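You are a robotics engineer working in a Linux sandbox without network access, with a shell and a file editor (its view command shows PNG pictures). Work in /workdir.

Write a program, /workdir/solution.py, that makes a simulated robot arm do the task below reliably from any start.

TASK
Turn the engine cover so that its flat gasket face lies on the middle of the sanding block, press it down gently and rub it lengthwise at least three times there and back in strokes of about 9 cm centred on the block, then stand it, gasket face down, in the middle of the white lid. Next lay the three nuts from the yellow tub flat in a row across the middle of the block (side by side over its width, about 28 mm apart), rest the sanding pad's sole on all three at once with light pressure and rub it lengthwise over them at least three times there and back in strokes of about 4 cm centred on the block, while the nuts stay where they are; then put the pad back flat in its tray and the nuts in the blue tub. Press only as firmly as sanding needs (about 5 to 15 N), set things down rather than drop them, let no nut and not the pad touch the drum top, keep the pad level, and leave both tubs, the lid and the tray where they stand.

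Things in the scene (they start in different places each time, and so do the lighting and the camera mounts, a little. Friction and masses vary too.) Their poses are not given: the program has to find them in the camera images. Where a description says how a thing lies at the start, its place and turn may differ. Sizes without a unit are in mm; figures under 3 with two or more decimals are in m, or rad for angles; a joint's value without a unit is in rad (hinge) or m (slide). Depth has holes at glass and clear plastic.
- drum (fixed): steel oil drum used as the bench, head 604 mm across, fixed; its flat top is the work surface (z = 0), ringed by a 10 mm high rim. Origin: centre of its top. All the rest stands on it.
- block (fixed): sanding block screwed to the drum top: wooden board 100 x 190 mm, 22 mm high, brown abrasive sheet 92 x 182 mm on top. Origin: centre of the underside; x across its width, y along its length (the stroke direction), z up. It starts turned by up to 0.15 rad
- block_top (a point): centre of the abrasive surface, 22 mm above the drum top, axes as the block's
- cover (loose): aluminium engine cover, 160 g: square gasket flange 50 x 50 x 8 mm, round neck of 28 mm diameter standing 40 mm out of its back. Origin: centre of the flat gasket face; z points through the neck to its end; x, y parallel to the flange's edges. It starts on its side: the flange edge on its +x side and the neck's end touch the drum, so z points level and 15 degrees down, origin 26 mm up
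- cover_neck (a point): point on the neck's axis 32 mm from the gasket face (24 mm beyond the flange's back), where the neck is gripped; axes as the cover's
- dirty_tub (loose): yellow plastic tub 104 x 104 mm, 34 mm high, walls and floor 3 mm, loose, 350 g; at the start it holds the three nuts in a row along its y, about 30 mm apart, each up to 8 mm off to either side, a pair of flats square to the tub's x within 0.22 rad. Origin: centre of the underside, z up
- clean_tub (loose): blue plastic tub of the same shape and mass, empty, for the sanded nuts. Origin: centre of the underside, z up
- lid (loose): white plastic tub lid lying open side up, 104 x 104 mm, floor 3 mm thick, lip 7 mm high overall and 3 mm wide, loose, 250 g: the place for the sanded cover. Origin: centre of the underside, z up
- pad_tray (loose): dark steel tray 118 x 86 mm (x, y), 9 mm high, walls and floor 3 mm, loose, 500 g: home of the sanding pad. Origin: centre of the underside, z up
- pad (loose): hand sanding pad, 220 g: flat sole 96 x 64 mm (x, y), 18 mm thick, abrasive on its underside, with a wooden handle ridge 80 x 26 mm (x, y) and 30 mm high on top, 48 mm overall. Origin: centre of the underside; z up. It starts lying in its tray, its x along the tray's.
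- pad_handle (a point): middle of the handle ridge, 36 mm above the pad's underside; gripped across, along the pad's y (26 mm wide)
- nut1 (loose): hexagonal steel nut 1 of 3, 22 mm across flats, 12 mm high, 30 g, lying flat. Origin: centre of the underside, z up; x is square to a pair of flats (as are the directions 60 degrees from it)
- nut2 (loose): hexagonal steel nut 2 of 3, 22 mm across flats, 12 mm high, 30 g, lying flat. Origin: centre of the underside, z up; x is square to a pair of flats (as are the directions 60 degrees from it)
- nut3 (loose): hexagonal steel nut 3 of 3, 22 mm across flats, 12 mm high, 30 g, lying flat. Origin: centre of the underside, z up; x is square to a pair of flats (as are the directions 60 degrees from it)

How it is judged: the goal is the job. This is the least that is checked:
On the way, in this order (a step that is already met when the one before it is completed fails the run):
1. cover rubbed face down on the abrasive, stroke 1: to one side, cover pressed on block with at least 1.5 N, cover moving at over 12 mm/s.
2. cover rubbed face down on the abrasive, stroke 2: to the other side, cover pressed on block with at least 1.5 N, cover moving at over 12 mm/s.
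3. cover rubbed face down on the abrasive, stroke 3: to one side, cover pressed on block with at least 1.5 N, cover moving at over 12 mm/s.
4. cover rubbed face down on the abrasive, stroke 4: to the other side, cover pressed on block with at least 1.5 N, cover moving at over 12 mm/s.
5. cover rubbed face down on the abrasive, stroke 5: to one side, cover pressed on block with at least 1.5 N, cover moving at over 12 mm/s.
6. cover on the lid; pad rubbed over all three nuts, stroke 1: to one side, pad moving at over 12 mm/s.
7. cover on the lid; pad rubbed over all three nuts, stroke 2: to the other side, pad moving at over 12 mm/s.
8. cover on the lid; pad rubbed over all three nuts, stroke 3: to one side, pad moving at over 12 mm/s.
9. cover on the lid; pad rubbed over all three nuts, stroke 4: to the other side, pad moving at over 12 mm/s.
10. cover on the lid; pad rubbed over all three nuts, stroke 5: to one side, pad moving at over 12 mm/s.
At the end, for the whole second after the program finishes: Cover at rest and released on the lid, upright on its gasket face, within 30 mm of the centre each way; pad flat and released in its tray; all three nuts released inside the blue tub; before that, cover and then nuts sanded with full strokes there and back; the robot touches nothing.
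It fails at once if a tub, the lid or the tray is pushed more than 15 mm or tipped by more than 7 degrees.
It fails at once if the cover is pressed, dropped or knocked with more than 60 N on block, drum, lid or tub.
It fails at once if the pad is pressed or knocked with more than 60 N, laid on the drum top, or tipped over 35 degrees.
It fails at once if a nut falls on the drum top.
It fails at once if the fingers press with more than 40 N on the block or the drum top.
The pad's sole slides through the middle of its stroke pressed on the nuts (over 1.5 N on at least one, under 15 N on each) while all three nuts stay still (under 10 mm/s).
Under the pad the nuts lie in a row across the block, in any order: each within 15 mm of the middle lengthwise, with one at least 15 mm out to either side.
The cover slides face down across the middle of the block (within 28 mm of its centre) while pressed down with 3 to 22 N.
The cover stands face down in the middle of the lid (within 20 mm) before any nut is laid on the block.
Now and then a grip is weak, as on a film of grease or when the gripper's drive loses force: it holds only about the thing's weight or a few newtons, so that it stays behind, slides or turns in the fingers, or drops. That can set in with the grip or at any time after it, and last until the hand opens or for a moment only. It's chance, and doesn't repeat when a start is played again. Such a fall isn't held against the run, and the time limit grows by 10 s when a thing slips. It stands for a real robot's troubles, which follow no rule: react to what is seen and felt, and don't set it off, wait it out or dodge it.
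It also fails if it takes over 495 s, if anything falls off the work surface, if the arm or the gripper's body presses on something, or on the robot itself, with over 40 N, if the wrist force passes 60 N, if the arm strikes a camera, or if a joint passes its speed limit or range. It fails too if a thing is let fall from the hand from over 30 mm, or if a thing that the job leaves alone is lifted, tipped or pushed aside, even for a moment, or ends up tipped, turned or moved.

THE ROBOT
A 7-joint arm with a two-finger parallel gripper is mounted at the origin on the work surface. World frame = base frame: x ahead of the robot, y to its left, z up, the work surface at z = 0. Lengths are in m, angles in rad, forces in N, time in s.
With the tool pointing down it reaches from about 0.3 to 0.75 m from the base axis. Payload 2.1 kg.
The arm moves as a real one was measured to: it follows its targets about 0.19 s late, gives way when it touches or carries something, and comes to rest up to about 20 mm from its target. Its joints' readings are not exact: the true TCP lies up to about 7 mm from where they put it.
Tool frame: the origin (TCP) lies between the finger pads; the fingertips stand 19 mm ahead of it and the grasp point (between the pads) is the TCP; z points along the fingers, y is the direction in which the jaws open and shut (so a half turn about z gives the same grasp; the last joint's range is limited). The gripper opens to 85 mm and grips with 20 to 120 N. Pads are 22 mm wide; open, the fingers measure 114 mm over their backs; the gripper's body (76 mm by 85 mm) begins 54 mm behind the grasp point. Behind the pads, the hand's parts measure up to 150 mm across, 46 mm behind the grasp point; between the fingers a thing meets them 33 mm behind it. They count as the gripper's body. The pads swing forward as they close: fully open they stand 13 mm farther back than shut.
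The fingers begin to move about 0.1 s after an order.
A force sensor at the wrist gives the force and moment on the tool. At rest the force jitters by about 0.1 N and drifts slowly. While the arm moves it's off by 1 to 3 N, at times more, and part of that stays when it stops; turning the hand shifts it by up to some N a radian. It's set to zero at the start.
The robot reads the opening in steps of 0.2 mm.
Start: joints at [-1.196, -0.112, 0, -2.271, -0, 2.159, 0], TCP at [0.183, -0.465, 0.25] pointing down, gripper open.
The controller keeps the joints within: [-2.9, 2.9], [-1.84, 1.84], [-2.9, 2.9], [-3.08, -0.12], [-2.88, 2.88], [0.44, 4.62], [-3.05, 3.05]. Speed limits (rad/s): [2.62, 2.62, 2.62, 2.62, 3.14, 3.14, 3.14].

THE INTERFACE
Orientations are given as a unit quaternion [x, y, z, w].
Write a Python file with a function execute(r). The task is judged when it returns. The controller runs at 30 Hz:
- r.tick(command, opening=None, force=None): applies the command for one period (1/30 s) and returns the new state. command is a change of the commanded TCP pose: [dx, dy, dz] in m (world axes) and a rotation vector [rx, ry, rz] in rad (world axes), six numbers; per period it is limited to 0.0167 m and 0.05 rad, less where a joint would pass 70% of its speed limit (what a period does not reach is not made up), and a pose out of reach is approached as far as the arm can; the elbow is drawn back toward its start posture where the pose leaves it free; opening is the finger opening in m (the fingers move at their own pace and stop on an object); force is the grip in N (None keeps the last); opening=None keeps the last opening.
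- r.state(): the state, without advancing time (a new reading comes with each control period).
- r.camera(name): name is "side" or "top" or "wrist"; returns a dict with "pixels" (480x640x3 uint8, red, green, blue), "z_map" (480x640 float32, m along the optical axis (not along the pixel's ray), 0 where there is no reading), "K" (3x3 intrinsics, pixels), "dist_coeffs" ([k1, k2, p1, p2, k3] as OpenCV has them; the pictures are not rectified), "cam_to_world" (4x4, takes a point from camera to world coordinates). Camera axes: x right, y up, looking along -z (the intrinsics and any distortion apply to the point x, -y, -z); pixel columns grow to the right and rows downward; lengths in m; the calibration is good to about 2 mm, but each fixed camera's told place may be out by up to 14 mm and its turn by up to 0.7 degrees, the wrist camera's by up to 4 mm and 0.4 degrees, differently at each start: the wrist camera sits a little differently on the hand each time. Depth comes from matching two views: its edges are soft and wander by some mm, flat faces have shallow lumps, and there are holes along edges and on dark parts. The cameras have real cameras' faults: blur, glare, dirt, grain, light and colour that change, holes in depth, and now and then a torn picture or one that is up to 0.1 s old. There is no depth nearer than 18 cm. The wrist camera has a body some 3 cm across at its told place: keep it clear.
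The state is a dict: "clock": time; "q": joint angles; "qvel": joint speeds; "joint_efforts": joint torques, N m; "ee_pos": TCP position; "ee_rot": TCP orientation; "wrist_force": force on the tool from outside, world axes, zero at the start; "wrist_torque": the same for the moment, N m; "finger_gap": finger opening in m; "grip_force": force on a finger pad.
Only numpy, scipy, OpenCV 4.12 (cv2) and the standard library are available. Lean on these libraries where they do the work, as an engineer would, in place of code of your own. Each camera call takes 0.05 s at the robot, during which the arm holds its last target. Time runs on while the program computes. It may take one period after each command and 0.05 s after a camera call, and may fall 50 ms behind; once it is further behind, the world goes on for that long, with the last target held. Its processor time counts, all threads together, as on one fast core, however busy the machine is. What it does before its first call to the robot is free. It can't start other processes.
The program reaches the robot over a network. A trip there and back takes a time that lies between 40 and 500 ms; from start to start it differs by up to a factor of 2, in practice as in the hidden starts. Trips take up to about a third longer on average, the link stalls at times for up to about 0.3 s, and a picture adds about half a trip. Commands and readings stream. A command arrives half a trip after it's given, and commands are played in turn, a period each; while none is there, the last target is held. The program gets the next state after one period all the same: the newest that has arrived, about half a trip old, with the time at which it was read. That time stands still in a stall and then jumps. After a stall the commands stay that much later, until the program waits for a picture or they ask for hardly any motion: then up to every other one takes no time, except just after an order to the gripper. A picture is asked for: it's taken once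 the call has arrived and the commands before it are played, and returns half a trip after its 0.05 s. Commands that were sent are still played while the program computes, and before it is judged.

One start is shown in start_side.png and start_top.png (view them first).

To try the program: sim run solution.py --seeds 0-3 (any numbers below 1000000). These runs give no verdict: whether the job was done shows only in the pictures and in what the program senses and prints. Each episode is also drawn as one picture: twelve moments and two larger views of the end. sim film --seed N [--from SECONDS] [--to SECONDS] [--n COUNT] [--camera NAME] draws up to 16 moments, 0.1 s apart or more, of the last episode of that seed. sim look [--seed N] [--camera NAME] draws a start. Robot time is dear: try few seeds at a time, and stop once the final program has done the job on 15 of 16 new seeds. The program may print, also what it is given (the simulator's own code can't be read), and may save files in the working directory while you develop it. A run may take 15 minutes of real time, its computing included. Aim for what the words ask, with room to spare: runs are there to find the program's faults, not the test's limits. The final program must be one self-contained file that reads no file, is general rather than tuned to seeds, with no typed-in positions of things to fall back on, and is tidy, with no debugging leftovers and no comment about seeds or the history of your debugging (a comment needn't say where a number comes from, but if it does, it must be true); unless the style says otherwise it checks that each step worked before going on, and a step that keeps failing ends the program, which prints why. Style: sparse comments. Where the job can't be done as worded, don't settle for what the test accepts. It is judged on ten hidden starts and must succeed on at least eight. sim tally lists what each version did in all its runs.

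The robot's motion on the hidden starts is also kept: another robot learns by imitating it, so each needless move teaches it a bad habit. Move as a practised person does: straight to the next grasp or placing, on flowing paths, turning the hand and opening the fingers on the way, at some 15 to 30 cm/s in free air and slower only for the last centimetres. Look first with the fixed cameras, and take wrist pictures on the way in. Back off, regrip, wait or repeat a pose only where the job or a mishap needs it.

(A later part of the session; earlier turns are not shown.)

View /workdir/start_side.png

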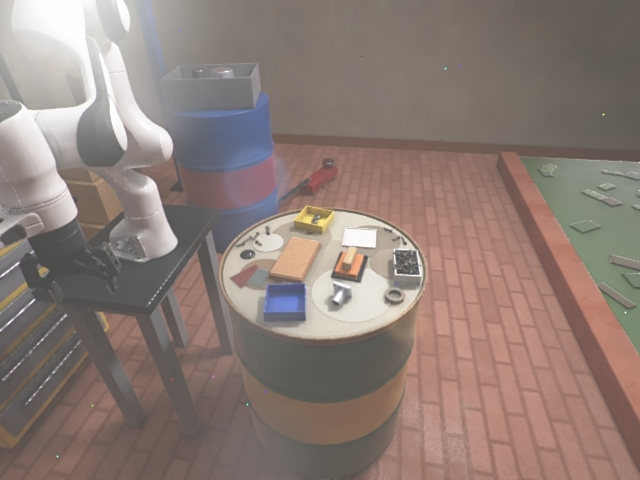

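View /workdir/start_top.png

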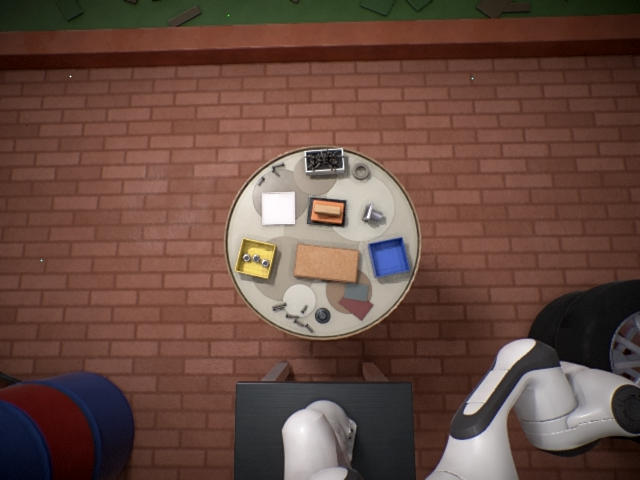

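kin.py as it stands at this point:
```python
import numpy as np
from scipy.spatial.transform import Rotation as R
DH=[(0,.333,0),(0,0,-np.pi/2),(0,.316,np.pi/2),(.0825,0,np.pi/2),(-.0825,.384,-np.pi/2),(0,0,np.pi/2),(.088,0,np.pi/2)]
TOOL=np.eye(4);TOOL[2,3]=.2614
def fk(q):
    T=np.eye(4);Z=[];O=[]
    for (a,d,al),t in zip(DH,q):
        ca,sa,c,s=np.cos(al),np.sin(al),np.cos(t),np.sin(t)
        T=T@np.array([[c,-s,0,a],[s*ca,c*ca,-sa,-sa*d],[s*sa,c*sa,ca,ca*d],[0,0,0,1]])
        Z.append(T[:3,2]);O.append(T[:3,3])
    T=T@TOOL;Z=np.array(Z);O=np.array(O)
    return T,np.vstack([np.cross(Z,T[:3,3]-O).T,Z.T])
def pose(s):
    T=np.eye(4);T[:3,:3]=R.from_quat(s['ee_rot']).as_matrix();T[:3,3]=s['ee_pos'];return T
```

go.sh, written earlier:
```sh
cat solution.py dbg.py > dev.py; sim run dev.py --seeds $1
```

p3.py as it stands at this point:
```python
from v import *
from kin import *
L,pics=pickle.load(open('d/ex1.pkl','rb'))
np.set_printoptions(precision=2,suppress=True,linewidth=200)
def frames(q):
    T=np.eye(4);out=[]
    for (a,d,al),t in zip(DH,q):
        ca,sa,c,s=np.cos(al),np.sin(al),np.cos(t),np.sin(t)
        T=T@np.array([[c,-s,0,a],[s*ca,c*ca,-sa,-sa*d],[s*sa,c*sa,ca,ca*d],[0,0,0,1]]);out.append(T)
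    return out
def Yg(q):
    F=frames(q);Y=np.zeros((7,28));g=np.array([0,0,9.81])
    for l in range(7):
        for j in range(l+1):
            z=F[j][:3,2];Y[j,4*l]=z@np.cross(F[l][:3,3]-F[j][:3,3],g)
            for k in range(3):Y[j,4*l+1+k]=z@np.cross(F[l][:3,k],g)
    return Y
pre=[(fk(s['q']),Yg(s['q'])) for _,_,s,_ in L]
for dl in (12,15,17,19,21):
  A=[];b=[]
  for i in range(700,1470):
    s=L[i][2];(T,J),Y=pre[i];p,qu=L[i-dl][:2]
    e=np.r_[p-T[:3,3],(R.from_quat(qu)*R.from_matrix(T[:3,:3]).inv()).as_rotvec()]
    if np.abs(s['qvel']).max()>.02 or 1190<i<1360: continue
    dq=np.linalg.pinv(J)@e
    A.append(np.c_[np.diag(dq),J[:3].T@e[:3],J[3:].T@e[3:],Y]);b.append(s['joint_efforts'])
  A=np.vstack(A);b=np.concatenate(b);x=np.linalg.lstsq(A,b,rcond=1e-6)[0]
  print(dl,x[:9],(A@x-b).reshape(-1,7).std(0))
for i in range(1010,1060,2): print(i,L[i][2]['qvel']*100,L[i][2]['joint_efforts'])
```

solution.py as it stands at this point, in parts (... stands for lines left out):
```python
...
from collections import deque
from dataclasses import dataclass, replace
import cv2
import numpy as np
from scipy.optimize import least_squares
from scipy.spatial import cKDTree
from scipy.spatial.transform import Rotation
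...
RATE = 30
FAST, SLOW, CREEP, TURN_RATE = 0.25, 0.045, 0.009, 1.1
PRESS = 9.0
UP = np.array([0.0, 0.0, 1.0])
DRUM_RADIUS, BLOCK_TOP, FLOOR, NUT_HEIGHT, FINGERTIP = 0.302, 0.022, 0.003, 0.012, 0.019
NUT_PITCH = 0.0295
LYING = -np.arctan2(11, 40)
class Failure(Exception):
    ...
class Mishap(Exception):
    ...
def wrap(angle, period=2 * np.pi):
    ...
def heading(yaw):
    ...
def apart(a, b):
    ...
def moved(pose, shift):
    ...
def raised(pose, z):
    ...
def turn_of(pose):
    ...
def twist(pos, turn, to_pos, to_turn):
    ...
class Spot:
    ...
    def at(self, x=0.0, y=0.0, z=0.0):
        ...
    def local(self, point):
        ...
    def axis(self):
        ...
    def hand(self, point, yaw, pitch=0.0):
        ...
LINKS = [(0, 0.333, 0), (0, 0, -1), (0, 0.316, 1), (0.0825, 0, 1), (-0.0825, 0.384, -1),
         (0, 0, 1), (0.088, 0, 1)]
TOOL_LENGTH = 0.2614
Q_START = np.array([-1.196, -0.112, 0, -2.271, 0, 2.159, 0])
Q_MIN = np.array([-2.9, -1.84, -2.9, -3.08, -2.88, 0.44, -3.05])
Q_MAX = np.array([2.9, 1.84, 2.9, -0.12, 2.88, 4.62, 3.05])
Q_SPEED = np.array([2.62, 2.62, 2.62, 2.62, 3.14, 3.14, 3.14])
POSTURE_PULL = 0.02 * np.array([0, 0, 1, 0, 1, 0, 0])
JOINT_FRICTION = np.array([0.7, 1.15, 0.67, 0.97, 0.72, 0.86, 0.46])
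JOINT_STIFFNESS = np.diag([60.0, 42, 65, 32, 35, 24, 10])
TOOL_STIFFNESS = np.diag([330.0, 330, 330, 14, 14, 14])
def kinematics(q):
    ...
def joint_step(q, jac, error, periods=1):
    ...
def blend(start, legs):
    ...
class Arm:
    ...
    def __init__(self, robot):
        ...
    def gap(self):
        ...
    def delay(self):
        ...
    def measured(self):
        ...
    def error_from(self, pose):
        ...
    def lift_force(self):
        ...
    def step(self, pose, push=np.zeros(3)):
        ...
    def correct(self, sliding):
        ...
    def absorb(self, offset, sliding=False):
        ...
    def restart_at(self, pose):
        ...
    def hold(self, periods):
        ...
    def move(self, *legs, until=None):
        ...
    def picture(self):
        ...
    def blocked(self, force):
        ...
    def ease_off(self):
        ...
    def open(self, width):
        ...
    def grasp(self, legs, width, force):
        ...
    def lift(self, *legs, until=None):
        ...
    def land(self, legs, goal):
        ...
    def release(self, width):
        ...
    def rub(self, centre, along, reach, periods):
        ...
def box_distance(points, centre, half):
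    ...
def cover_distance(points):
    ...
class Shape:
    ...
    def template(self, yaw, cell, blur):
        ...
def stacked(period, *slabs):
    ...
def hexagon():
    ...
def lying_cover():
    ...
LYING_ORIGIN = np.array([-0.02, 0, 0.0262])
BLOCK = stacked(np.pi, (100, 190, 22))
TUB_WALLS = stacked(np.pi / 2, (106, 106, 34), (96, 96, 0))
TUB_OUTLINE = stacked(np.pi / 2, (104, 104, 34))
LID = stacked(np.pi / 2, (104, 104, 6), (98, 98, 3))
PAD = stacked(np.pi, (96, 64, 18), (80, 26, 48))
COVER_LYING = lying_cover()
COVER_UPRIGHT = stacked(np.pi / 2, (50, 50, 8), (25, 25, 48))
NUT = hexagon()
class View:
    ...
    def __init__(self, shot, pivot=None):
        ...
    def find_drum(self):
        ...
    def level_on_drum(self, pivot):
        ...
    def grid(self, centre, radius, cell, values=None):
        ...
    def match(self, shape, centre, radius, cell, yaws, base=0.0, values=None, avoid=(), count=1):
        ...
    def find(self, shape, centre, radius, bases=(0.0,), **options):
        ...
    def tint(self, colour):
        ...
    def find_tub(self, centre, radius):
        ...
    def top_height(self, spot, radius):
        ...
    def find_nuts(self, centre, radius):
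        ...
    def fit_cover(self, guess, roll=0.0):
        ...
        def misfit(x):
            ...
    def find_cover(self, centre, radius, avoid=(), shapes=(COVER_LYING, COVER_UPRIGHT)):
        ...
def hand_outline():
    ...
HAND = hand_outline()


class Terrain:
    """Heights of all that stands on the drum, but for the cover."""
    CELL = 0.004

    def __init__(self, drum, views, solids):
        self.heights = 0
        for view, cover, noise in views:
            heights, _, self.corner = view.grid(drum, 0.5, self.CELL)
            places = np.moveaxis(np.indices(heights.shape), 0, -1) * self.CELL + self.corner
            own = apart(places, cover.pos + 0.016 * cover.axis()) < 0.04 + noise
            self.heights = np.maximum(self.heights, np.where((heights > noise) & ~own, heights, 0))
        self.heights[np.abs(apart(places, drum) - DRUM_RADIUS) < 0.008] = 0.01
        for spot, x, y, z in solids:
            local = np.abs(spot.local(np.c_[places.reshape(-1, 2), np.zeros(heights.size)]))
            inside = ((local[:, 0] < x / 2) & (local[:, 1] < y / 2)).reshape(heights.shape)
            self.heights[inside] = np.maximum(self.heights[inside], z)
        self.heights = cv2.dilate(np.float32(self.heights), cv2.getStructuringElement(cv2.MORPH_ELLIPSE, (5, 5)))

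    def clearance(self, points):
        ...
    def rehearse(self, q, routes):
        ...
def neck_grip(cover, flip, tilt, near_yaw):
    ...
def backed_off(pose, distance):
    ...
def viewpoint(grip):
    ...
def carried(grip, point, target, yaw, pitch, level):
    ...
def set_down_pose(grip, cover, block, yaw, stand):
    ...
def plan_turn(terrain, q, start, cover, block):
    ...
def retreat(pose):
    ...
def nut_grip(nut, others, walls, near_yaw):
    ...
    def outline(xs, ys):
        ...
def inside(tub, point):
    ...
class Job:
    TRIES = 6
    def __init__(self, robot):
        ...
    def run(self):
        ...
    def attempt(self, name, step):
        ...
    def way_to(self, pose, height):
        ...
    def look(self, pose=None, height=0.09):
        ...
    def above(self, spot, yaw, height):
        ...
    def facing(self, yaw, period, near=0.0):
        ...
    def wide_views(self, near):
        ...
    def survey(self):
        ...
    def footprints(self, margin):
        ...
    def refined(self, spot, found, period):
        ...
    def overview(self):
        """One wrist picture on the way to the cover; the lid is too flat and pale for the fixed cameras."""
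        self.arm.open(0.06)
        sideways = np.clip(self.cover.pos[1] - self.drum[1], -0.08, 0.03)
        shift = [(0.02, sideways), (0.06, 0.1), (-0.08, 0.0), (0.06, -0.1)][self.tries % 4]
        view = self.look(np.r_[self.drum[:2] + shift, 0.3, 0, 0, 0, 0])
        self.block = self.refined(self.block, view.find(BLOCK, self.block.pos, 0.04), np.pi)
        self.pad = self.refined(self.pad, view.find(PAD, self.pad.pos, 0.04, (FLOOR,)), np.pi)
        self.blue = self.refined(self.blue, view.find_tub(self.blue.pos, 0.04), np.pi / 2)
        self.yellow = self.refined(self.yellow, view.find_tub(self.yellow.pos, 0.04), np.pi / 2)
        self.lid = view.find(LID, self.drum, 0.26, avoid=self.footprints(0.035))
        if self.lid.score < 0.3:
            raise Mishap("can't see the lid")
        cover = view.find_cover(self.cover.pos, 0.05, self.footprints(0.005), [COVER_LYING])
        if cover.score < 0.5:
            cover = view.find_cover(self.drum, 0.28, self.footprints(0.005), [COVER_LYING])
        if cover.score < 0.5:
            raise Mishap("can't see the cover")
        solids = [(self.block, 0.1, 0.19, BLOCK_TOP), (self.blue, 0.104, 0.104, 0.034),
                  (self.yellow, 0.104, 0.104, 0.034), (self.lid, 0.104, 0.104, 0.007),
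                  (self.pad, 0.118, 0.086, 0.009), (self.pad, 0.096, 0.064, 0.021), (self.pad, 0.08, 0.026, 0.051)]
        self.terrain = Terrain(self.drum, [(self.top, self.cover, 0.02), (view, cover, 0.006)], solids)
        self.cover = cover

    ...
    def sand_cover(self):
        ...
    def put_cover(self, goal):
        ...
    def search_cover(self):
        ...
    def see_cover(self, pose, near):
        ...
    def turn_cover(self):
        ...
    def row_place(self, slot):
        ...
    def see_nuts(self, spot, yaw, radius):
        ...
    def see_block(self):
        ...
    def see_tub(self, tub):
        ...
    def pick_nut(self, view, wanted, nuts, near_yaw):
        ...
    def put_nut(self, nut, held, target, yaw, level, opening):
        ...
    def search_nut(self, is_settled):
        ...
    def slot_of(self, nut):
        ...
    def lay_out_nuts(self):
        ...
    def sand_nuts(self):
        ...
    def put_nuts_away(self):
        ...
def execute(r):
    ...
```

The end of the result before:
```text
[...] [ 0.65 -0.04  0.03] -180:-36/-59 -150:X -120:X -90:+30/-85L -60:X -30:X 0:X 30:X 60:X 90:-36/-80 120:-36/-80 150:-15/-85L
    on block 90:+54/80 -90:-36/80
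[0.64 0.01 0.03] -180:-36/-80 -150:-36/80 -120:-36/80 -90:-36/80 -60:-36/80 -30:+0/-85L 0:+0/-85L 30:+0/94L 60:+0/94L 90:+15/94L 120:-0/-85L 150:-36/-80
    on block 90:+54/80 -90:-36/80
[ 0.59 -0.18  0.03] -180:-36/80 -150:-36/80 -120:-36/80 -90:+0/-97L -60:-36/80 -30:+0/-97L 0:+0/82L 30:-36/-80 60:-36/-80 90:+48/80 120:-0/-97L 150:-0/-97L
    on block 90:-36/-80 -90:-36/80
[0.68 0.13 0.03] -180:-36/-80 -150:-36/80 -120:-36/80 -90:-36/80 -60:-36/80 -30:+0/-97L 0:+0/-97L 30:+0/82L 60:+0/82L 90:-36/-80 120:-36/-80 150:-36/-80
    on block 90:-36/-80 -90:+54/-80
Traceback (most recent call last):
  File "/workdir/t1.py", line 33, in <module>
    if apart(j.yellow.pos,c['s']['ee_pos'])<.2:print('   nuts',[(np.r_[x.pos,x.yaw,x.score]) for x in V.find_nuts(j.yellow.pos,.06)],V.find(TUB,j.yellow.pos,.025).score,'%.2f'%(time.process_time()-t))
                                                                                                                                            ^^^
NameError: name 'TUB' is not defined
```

```bash
cd /workdir; sed -i 's/V.find(TUB,/V.find_tub(/' t1.py; python3 - <<'E'
s=open('solution.py').read()
def rep(a,b):
    global s
    assert s.count(a)==1,(a,s.count(a));s=s.replace(a,b)
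rep("Terrain(self.drum, [(self.top, self.cover, 0.02), (view, cover, 0.006)], solids)","Terrain(self.drum, [(self.top, 0.022), (view, 0.006)], cover, solids)")
rep("def __init__(self, drum, views, solids)","def __init__(self, drum, views, cover, solids)")
rep("for view, cover, noise in views","for view, noise in views")
open('solution.py','w').write(s)
E
OMP_NUM_THREADS=1 python3 t1.py | cut -c1-170 | grep -v '^    Spot'; time sh go.sh 6
```

```text
8065 1.01 [ 0.553 -0.001  0.   ] [0.962 0.861 0.888 0.693 0.763]
   0.75 [0.938 0.824 0.888 0.493 0.988] 0.8006645 Spot(pos=array([ 0.576, -0.13 ,  0.03 ]), yaw=np.float64(0.49135302911615547), level=array([-0.018,  0.005]), score=np.f
    (1, np.float64(0.6283185307179586), np.float64(-2.650239624473638), np.float64(-1.3962634015954636), True) 0.16
   nuts [array([0.491, 0.216, 0.007, 0.   , 0.888]), array([0.49 , 0.157, 0.007, 0.   , 0.874]), array([0.485, 0.187, 0.007, 0.262, 0.869])] 0.5421918 0.21
5114 1.05 [0.557 0.001 0.   ] [0.964 0.921 0.884 0.696 0.765]
   0.78 [0.956 0.911 0.446 0.609 0.99 ] 0.79889065 Spot(pos=array([ 0.642, -0.117,  0.03 ]), yaw=np.float64(-1.320614752596633), level=array([-0.012,  0.003]), score=np.f
    (1, np.float64(0.6283185307179586), np.float64(1.8209779009931601), np.float64(1.3962634015954636), True) 0.20
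   nuts [array([ 0.505, -0.205,  0.006,  0.829,  0.843]), array([ 0.509, -0.176,  0.006,  0.742,  0.581])] 0.33860716 0.19
6259 0.99 [ 0.559 -0.004  0.   ] [0.971 0.89  0.889 0.629 0.819]
   0.80 [0.86  0.854 0.889 0.509 0.972] 0.7346858 Spot(pos=array([ 0.654, -0.037,  0.028]), yaw=np.float64(2.4405306589657867), level=array([-0.01 ,  0.004]), score=np.fl
    (1, np.float64(0.6283185307179586), np.float64(-0.7010619946240055), np.float64(-1.3962634015954636), True) 0.27
   nuts [array([0.589, 0.208, 0.005, 0.654, 0.536])] 0.3848511 0.16
9913 0.94 [0.574 0.008 0.   ] [0.979 0.914 0.889 0.715 0.867]
   0.68 [0.713 0.894 0.889 0.493 0.976] 0.7965194 Spot(pos=array([0.644, 0.013, 0.029]), yaw=np.float64(1.5114657341038467), level=array([-0.013,  0.01 ]), score=np.float
    (0, np.float64(0.2617993877991494), np.float64(1.5114657341038467), np.float64(1.641280908292694), False) 0.10
   nuts [array([0.5  , 0.177, 0.005, 0.   , 0.847]), array([0.488, 0.205, 0.005, 0.305, 0.861]), array([0.48 , 0.233, 0.006, 0.436, 0.817])] 0.43539476 0.21
1896 1.08 [0.554 0.006 0.   ] [0.971 0.882 0.881 0.702 0.849]
   0.80 [0.667 0.875 0.552 0.702 0.983] 0.7992371 Spot(pos=array([ 0.592, -0.184,  0.027]), yaw=np.float64(0.9558039019070277), level=array([-0.017,  0.006]), score=np.fl
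    (1, np.float64(0.6283185307179586), np.float64(-2.1857887516827645), np.float64(-1.3962634015954636), True) 0.29
   nuts [array([ 0.488, -0.226,  0.003,  0.262,  0.869]), array([ 0.481, -0.198,  0.003,  0.218,  0.842]), array([ 0.478, -0.169,  0.003,  0.   ,  0.711])] 0.37037754 0.2
7081 1.04 [0.546 0.006 0.   ] [0.974 0.849 0.904 0.705 0.765]
   0.73 [0.913 0.837 0.492 0.436 0.99 ] 0.8284325 Spot(pos=array([0.685, 0.134, 0.027]), yaw=np.float64(1.2138091460162814), level=array([-0.009,  0.006]), score=np.float
    (0, np.float64(0.0), np.float64(1.2138091460162814), np.float64(1.4318468450112718), False) 0.09
   nuts [array([0.511, 0.168, 0.003, 0.829, 0.866]), array([0.462, 0.2  , 0.004, 0.916, 0.855]), array([0.488, 0.186, 0.004, 0.   , 0.861])] 0.37228805 0.22
seed 6: ran (110.37 s, 2.26 s of it while the program computed)
  peaks (forces smoothed over 0.04 s; joint_speed as a share of its limit): {'wrist_N': 14.0, 'joint_speed': 0.53}
  printed:
    plan [ 576.7 -129.6   30.3] 28 1 [  36.  -151.8  -80. ] True
     11.5 grasp [ 3.2  0.1 -3.1][-0.2 -0.3] gap 25.7 F 69
     16.0 land [-2.  -1.9  1.7][ 1.2 -0.6] lag 22
     22.6 grasp [-4.1 -0.7  0.3][-0.1 -0.1] gap 26.2 F 69
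     30.9 rub True
     34.0 land [-4.1  0.9  0.4][-0.2  0.4] lag 19
     40.4 grasp [ 0.5 -0.3 -0.1][ 0.1 -0.4] gap 20.2 F 40
     44.8 land [ 1.6 -0.3 -6.4][ 0.3 -0. ] lag 18
     49.3 grasp [-0.   0.8 -1. ][-0.2  0.1] gap 20.4 F 41
     53.1 land [-0.6 -2.2 -1.1][-0.2 -0.2] lag 23
     57.7 grasp [ 0.4  2.  -1. ][0.1 0. ] gap 20.2 F 40
     62.3 land [ 2.9 -0.9 -5. ][ 0.2 -0.4] lag 19
     69.4 grasp [-1.6  1.5 -2.2][-0.1  0.4] gap 24.7 F 71
     72.8 land [-2.9 -4.7  0.1][-0.4 -0. ] lag 19
     78.8 rub True
     82.1 land [-3.3 -1.4  0.2][0.  0.4] lag 20
     87.7 grasp [-0.5  1.4  1.5][-0.1 -0.1] gap 20.1 F 40
     92.5 land [-0.6 -0.6 -0.5][0.1 0.3] lag 18
     96.1 grasp [0.2 0.2 1. ][-0.1 -0.2] gap 20.1 F 39
     99.3 land [-0.6 -1.   0. ][0.1 0.2] lag 21
    102.9 grasp [-0.3  0.7  0.2][-0.1 -0.2] gap 20.2 F 40
    106.3 land [-0.9 -2.1  0. ][0.  0.2] lag 24
    3
    DONE
    d/r_8065.pkl
seed 6 drawn, picture: /workdir/pics/film_9_6.png
1 run

real	3m13.222s
user	0m0.054s
sys	0m0.012s
```

View /workdir/pics/film_9_6.png

```bash
cd /workdir; cat > plot.py <<'E'
import pickle,sys,numpy as np,cv2
from solution import *
def load(n):return pickle.load(open(f'd/r_{n}.pkl','rb'))
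def panel(t,ys,title,lim=None,W=1800,H=170):
    im=np.full((H,W,3),255,np.uint8);ys=np.array(ys,float);lo,hi=lim or (ys.min(),ys.max()+1e-6)
    X=lambda x:(x-t[0])/(t[-1]-t[0])*(W-50)+45;Y=lambda y:H-8-(np.clip(y,lo,hi)-lo)/(hi-lo)*(H-16)
    for v in np.linspace(lo,hi,5):cv2.line(im,(45,int(Y(v))),(W,int(Y(v))),(215,)*3);cv2.putText(im,'%.3g'%v,(0,int(Y(v))+4),0,.4,(0,0,0))
    for v in range(int(t[0])+1,int(t[-1])+1):cv2.line(im,(int(X(v)),0),(int(X(v)),H),(230,)*3);cv2.putText(im,str(v),(int(X(v)),H-1),0,.35,(0,0,0))
    for y,c in zip(ys,[(0,0,220),(0,150,0),(220,0,0),(0,0,0)]):cv2.polylines(im,[np.c_[X(t),Y(y)].astype(np.int32)],False,c,1,cv2.LINE_AA)
    cv2.putText(im,title,(55,18),0,.5,(0,0,0));return im
if __name__=='__main__':
    L,P,E,S=load(sys.argv[1]);a,b=map(float,sys.argv[2:4]);g=lambda k:np.array([l[k] for l in L]);t=g('clock');m=(t>a)&(t<b)
    ref=g('ref');ix=np.maximum(np.arange(len(L))-np.round(g('lag')).astype(int),0);p=g('ee_pos');rd=ref[ix]
    er=np.degrees((Rotation.from_quat(g('ee_rot'))*turn_of(rd).inv()).as_rotvec())
    cv2.imwrite('m.png',np.vstack([panel(t[m],[p[m,0]*1e3,rd[m,0]*1e3],'x'),panel(t[m],[p[m,1]*1e3,rd[m,1]*1e3],'y'),panel(t[m],[p[m,2]*1e3,rd[m,2]*1e3],'z',(0,140)),panel(t[m],(p-rd[:,:3])[m].T*1e3,'err',(-10,10)),panel(t[m],er[m].T,'rot err',(-2,2)),panel(t[m],g('wrist_force')[m].T,'F',(-10,20)),panel(t[m],g('wrist_torque')[m].T,'M',(-2,2)),panel(t[m],[g('finger_gap')[m]*1e3,g('grip_force')[m]],'gap',(0,80)),panel(t[m],g('trim')[m][:,[0,1,3,5]].T,'trim 1 2 4 6',(-2,2))]))
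E
python3 plot.py 8065 8 47; cp m.png m2.png; python3 plot.py 8065 47 84
```

View /workdir/m2.png

View /workdir/m.png

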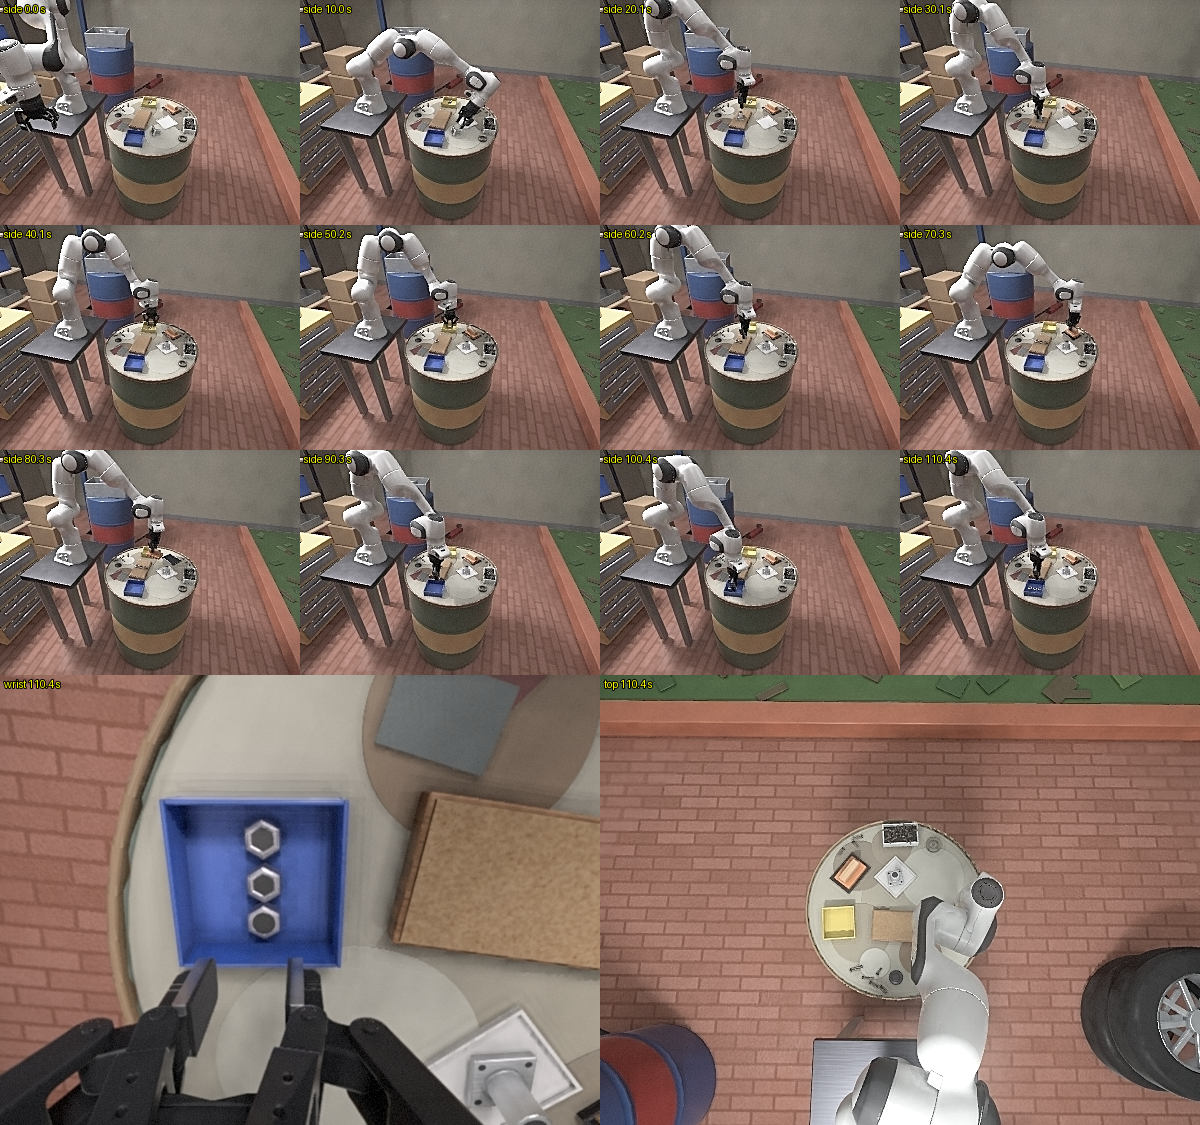

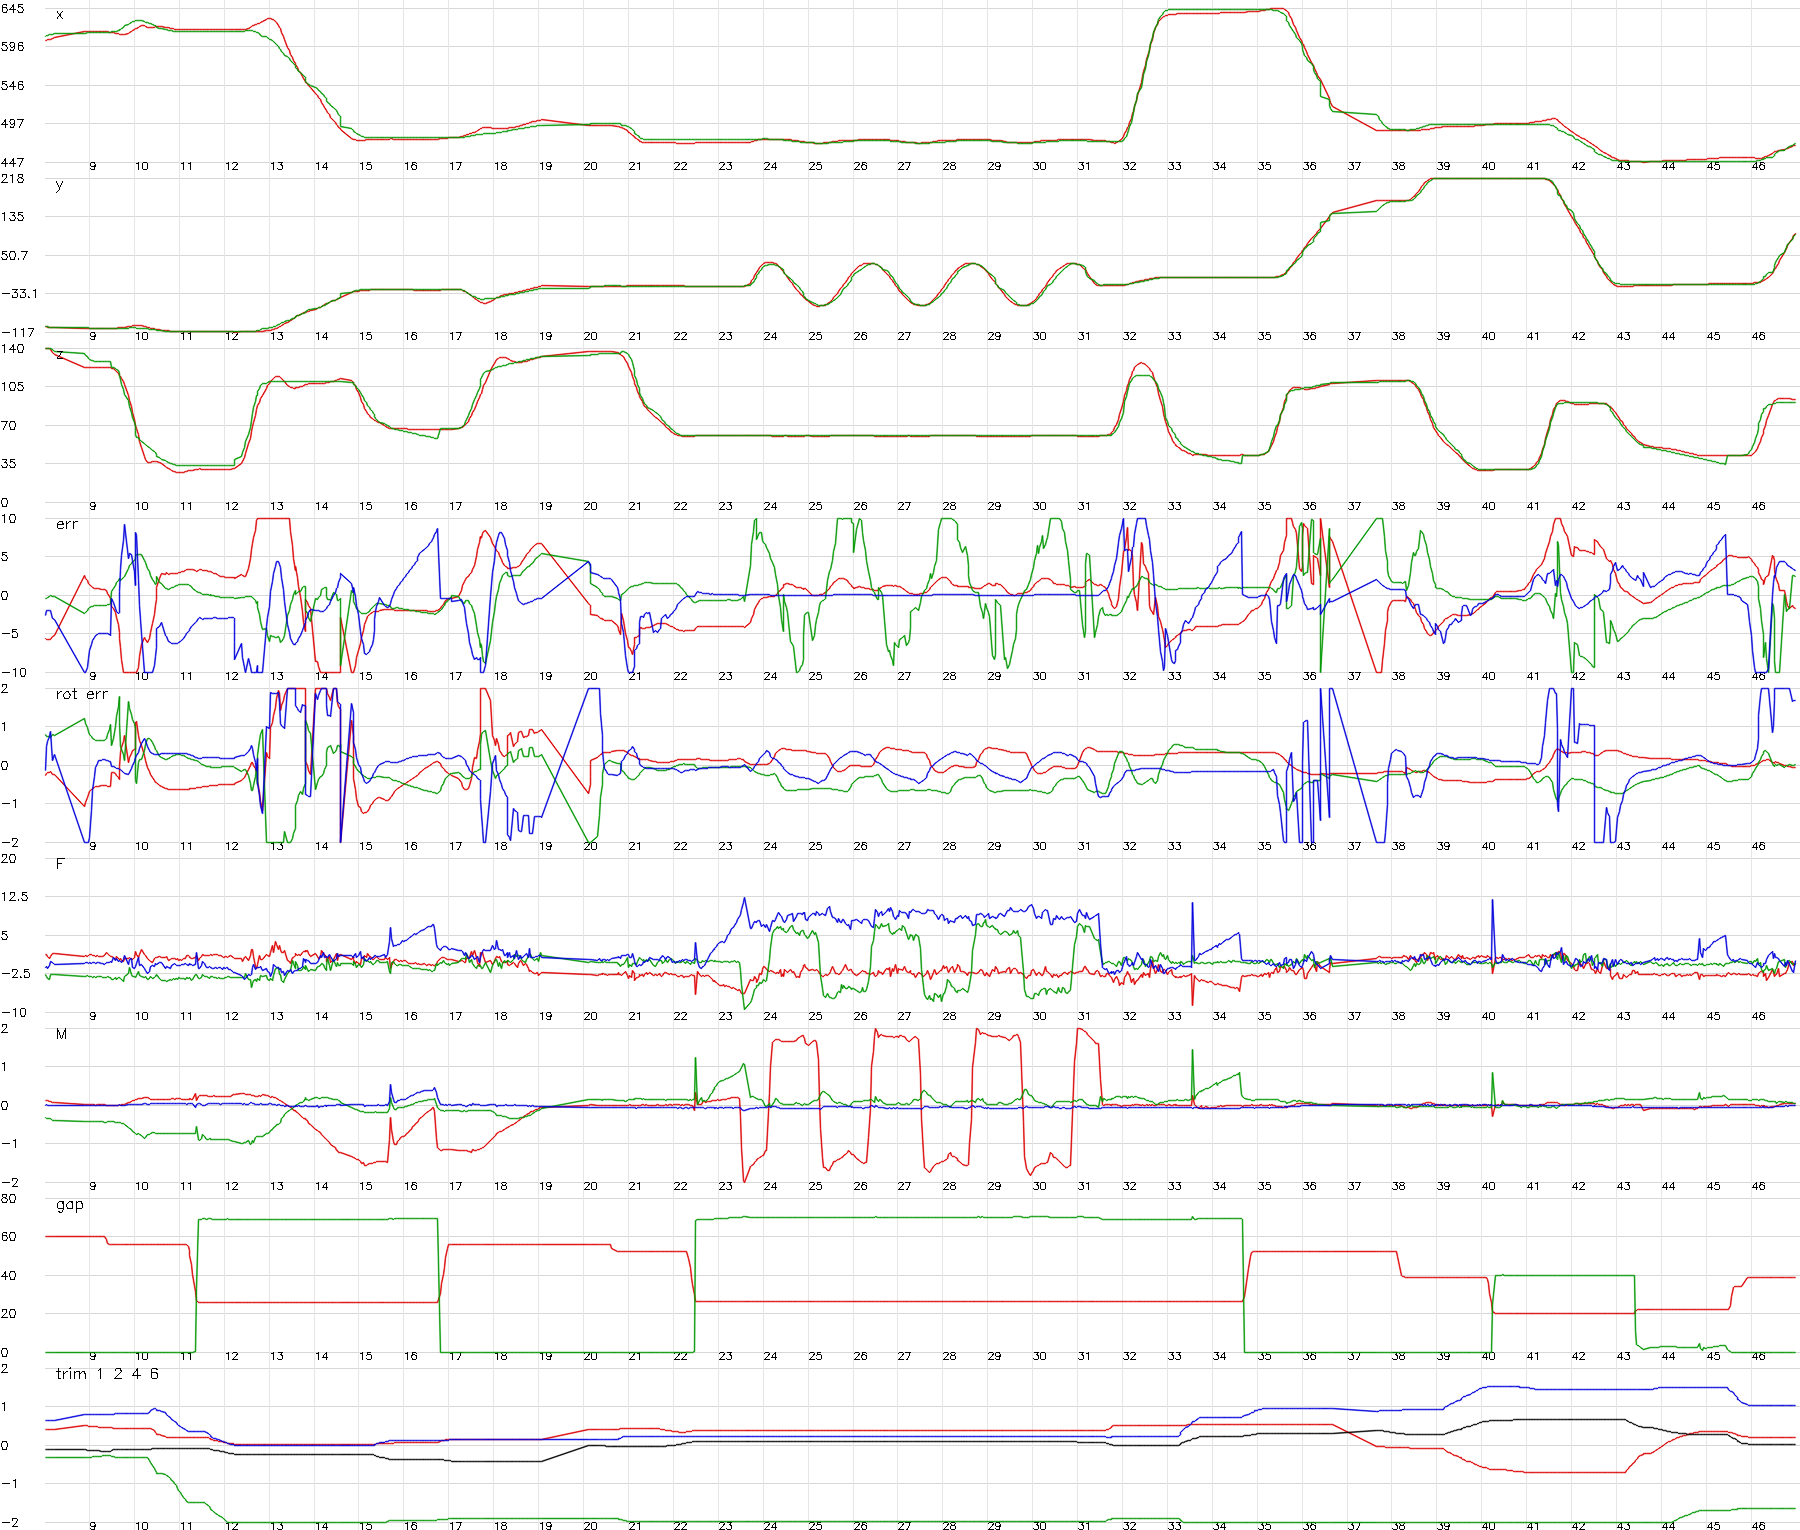

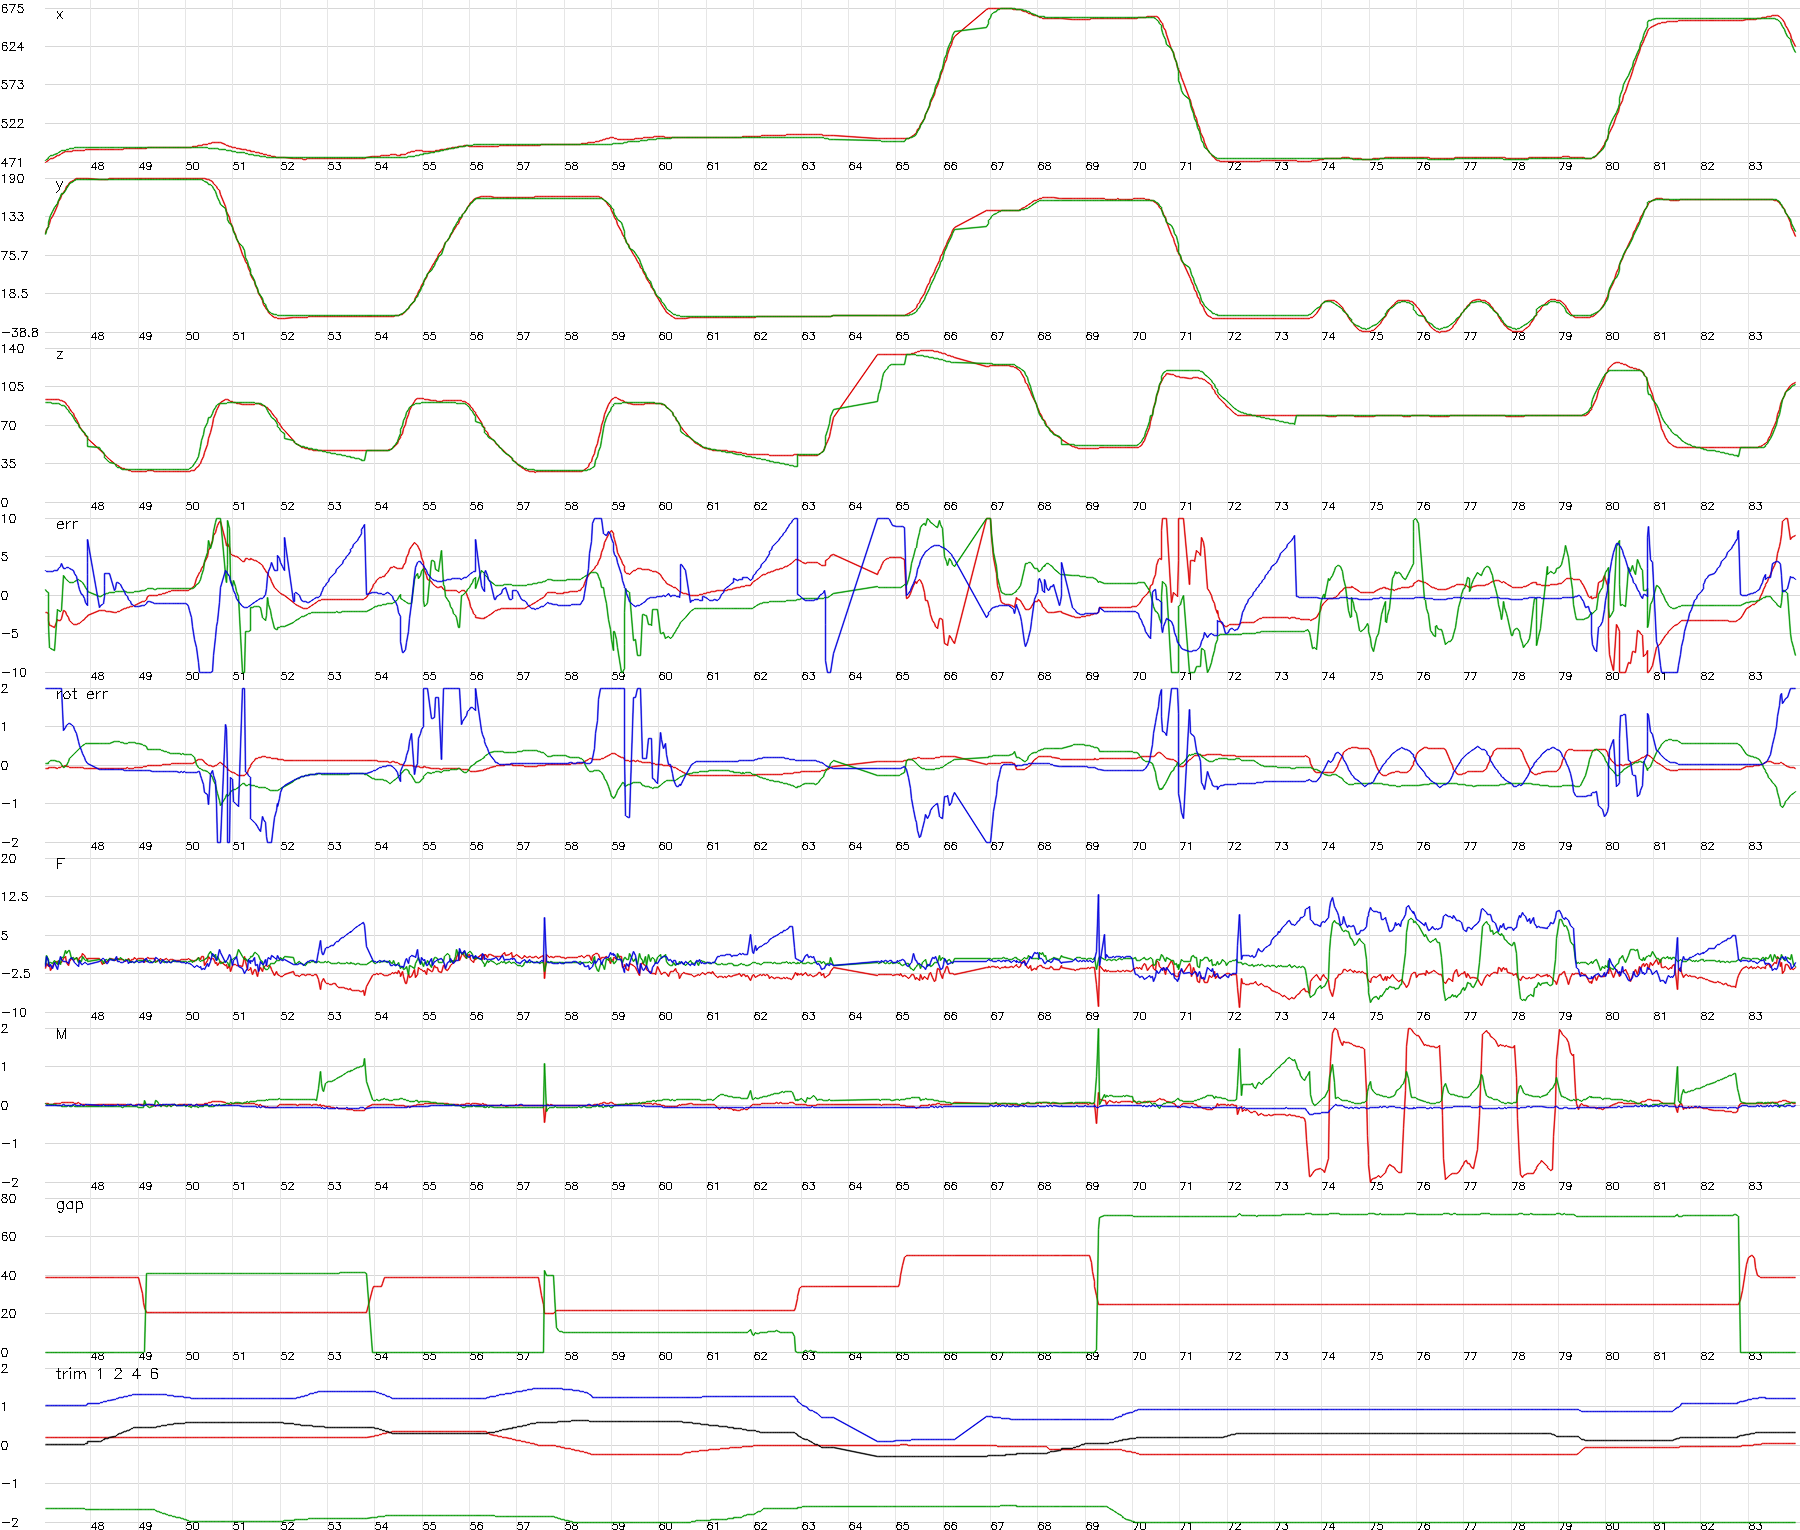

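```bash
cd /workdir; cat > fit.py <<'E'
from plot import *
import kin
from kin import DH
exec(open('p3.py').read().split("pre=")[0].split("linewidth=200)")[1])
np.set_printoptions(precision=2,suppress=True,linewidth=200)
D=[]
for n in sys.argv[1:]:
    L,P,E,S=load(n);g=lambda k:np.array([l[k] for l in L]);t=g('clock');u=np.r_[True,np.diff(t)>0]
    D.append(dict(t=t[u],i=np.flatnonzero(u),q=g('q')[u],v=g('qvel')[u],tau=g('joint_efforts')[u],free=((g('grip_force')<1)|(g('finger_gap')<.023))[u]&(np.abs(g('wrist_torque')-np.median(g('wrist_torque'),0)).max(1)<1.5)[u]&(g('ee_pos')[u,2]>.055),sent=g('sent'),sr=g('sentr'),lag=g('lag')[u],cuts=[p['i'] for p in P],qref=g('qref')))
A=[];b=[];ID=[]
for d in D:
    d['a']=np.gradient(d['v'],d['t'],axis=0);d['p'],d['R'],d['J'],_=kinematics(d['q']);d['Y']=np.array([Yg(q) for q in d['q']])
    ok=d['free']&(np.gradient(d['t'])<.06)
    for k in np.flatnonzero(ok):
        J=d['J'][k];z=d['R'][k].apply(UP);a=d['a'][k];v=d['v'][k]
        In=[(lambda Jp:Jp.T@Jp@a)(J[:3]+np.cross(J[3:].T,-l*z).T) for l in (.3,.15)]
        row=np.c_[np.diag(np.sign(v)),np.diag(a),np.array(In).T,d['Y'][k]]
        for j in range(7):
            if abs(v[j])>.015:A.append(row[j]);b.append(d['tau'][k,j]);ID.append(j)
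A=np.array(A);b=np.array(b);ID=np.array(ID);x=np.linalg.lstsq(A,b,rcond=1e-4)[0];r=A@x-b
print('fr',x[:7],'I',x[7:14],'m',x[14:16],[r[ID==j].std().round(2) for j in range(7)])
for d in D:d['ts']=d['tau']-d['Y']@x[16:]
def pred(y,d,m):
    J=d['J'][m];Jt=J.swapaxes(1,2);K=np.diag(y[:7])+Jt@np.diag(np.repeat(y[7:9],3))@J;B=np.diag(y[9:16])+Jt@np.diag(np.repeat(y[16:18],3))@J
    return (J@np.linalg.solve(K,(d['ts'][m]+y[18:25])[...,None]+B@d['v'][m][...,None]))[...,0]
def err(d,m,k):
    k=np.clip(k,0,len(d['sent'])-2);i=k.astype(int);f=(k-i)[:,None]
    tw=lambda i:twist(d['p'][m],d['R'][m],d['sent'][i],Rotation.from_quat(d['sr'][i]))
    return tw(i)*(1-f)+tw(i+1)*f
W=np.repeat([1e3,250],3);y0=np.r_[40,30,50,25,35,25,10,400,15,4,6,5,5,3,2,1,37,2,np.zeros(7)];y=y0.copy()
for it in range(4):
    seg=[]
    for d in D:
        for s in range(0,len(d['t'])-12,12):
            m=np.arange(s,s+12)
            if not d['free'][m].all() or np.ptp(d['t'][m])>.6 or any(d['i'][s]-35<c<=d['i'][s+11] for c in d['cuts']):continue
            pr=pred(y,d,m);k0=(d['t'][m]-d['t'][s])*30+d['i'][s];ls=np.arange(2,30,.25)
            c=[np.abs((err(d,m,k0-l)-pr)*W).mean() for l in ls];l=ls[np.argmin(c)];seg.append((d,m,err(d,m,k0-l),d['lag'][s]-l))
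    d0={k:np.concatenate([s[0][k][s[1]] for s in seg]) for k in('J','ts','v')};e0=np.concatenate([s[2] for s in seg])
    f=lambda y:((pred(y,d0,slice(None))-e0)*W).ravel()
    print('before',np.median(np.abs(f(y).reshape(-1,6)),0))
    y=least_squares(lambda y:np.r_[f(y),(y-y0)[:18]/y0[:18]*3,y[18:]*3],y,loss='soft_l1',x_scale=np.r_[y0[:18],np.ones(7)]).x
    print('K',y[:9],'B',y[9:18],'off',y[18:],np.median(np.abs(f(y).reshape(-1,6)),0),np.median([s[3] for s in seg]))
for d in D:print('null',np.percentile(np.abs(d['q'][:,2]-d['qref'][np.maximum(d['i']-d['lag'].astype(int),0),2]),[50,90,100]))
E
OMP_NUM_THREADS=1 python3 fit.py 8065
```

```text
fr [0.65 1.17 0.69 0.88 0.71 0.86 0.43] I [0.32 0.85 0.06 0.12 0.05 0.08 0.03] m [2.54 2.44] [np.float64(0.18), np.float64(0.15), np.float64(0.15), np.float64(0.12), np.float64(0.05), np.float64(0.05), np.float64(0.04)]
before [1.57 0.89 5.43 0.45 1.83 0.55]
K [134.15  53.18 207.45  29.45  40.79  32.84  10.92 247.55  12.83] B [15.81 10.56 26.23  7.25  4.24  3.99  1.19 16.73  1.66] off [ 0.04 -1.51 -0.09  0.25  0.12 -0.03 -0.01] [1.12 0.73 0.71 0.58 0.62 0.44] 3.279529811926814
before [1.12 0.65 0.47 0.56 0.63 0.46]
K [121.4   52.35 201.1   29.38  41.64  33.52  10.74 251.27  13.09] B [14.58 10.08 26.55  7.25  4.48  4.03  1.18 16.34  1.68] off [-0.   -1.59 -0.02  0.24  0.12 -0.03 -0.01] [1.05 0.66 0.43 0.6  0.6  0.48] 3.1148367832724517
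before [1.05 0.67 0.41 0.58 0.6  0.47]
K [121.3   52.25 204.52  29.26  41.91  33.9   10.78 253.49  12.96] B [14.59 10.   27.18  7.27  4.52  4.08  1.19 16.45  1.66] off [-0.   -1.61 -0.02  0.25  0.12 -0.03 -0.01] [1.04 0.69 0.4  0.58 0.58 0.47] 3.0853569698481564
before [1.04 0.69 0.4  0.58 0.58 0.47]
K [121.07  52.3  204.93  29.17  42.01  34.03  10.81 254.18  12.92] B [14.57 10.   27.28  7.26  4.53  4.09  1.19 16.48  1.66] off [-0.   -1.61 -0.01  0.25  0.12 -0.04 -0.01] [1.05 0.69 0.39 0.58 0.58 0.47] 3.0853569698481564
null [0.01 0.03 0.08]
```

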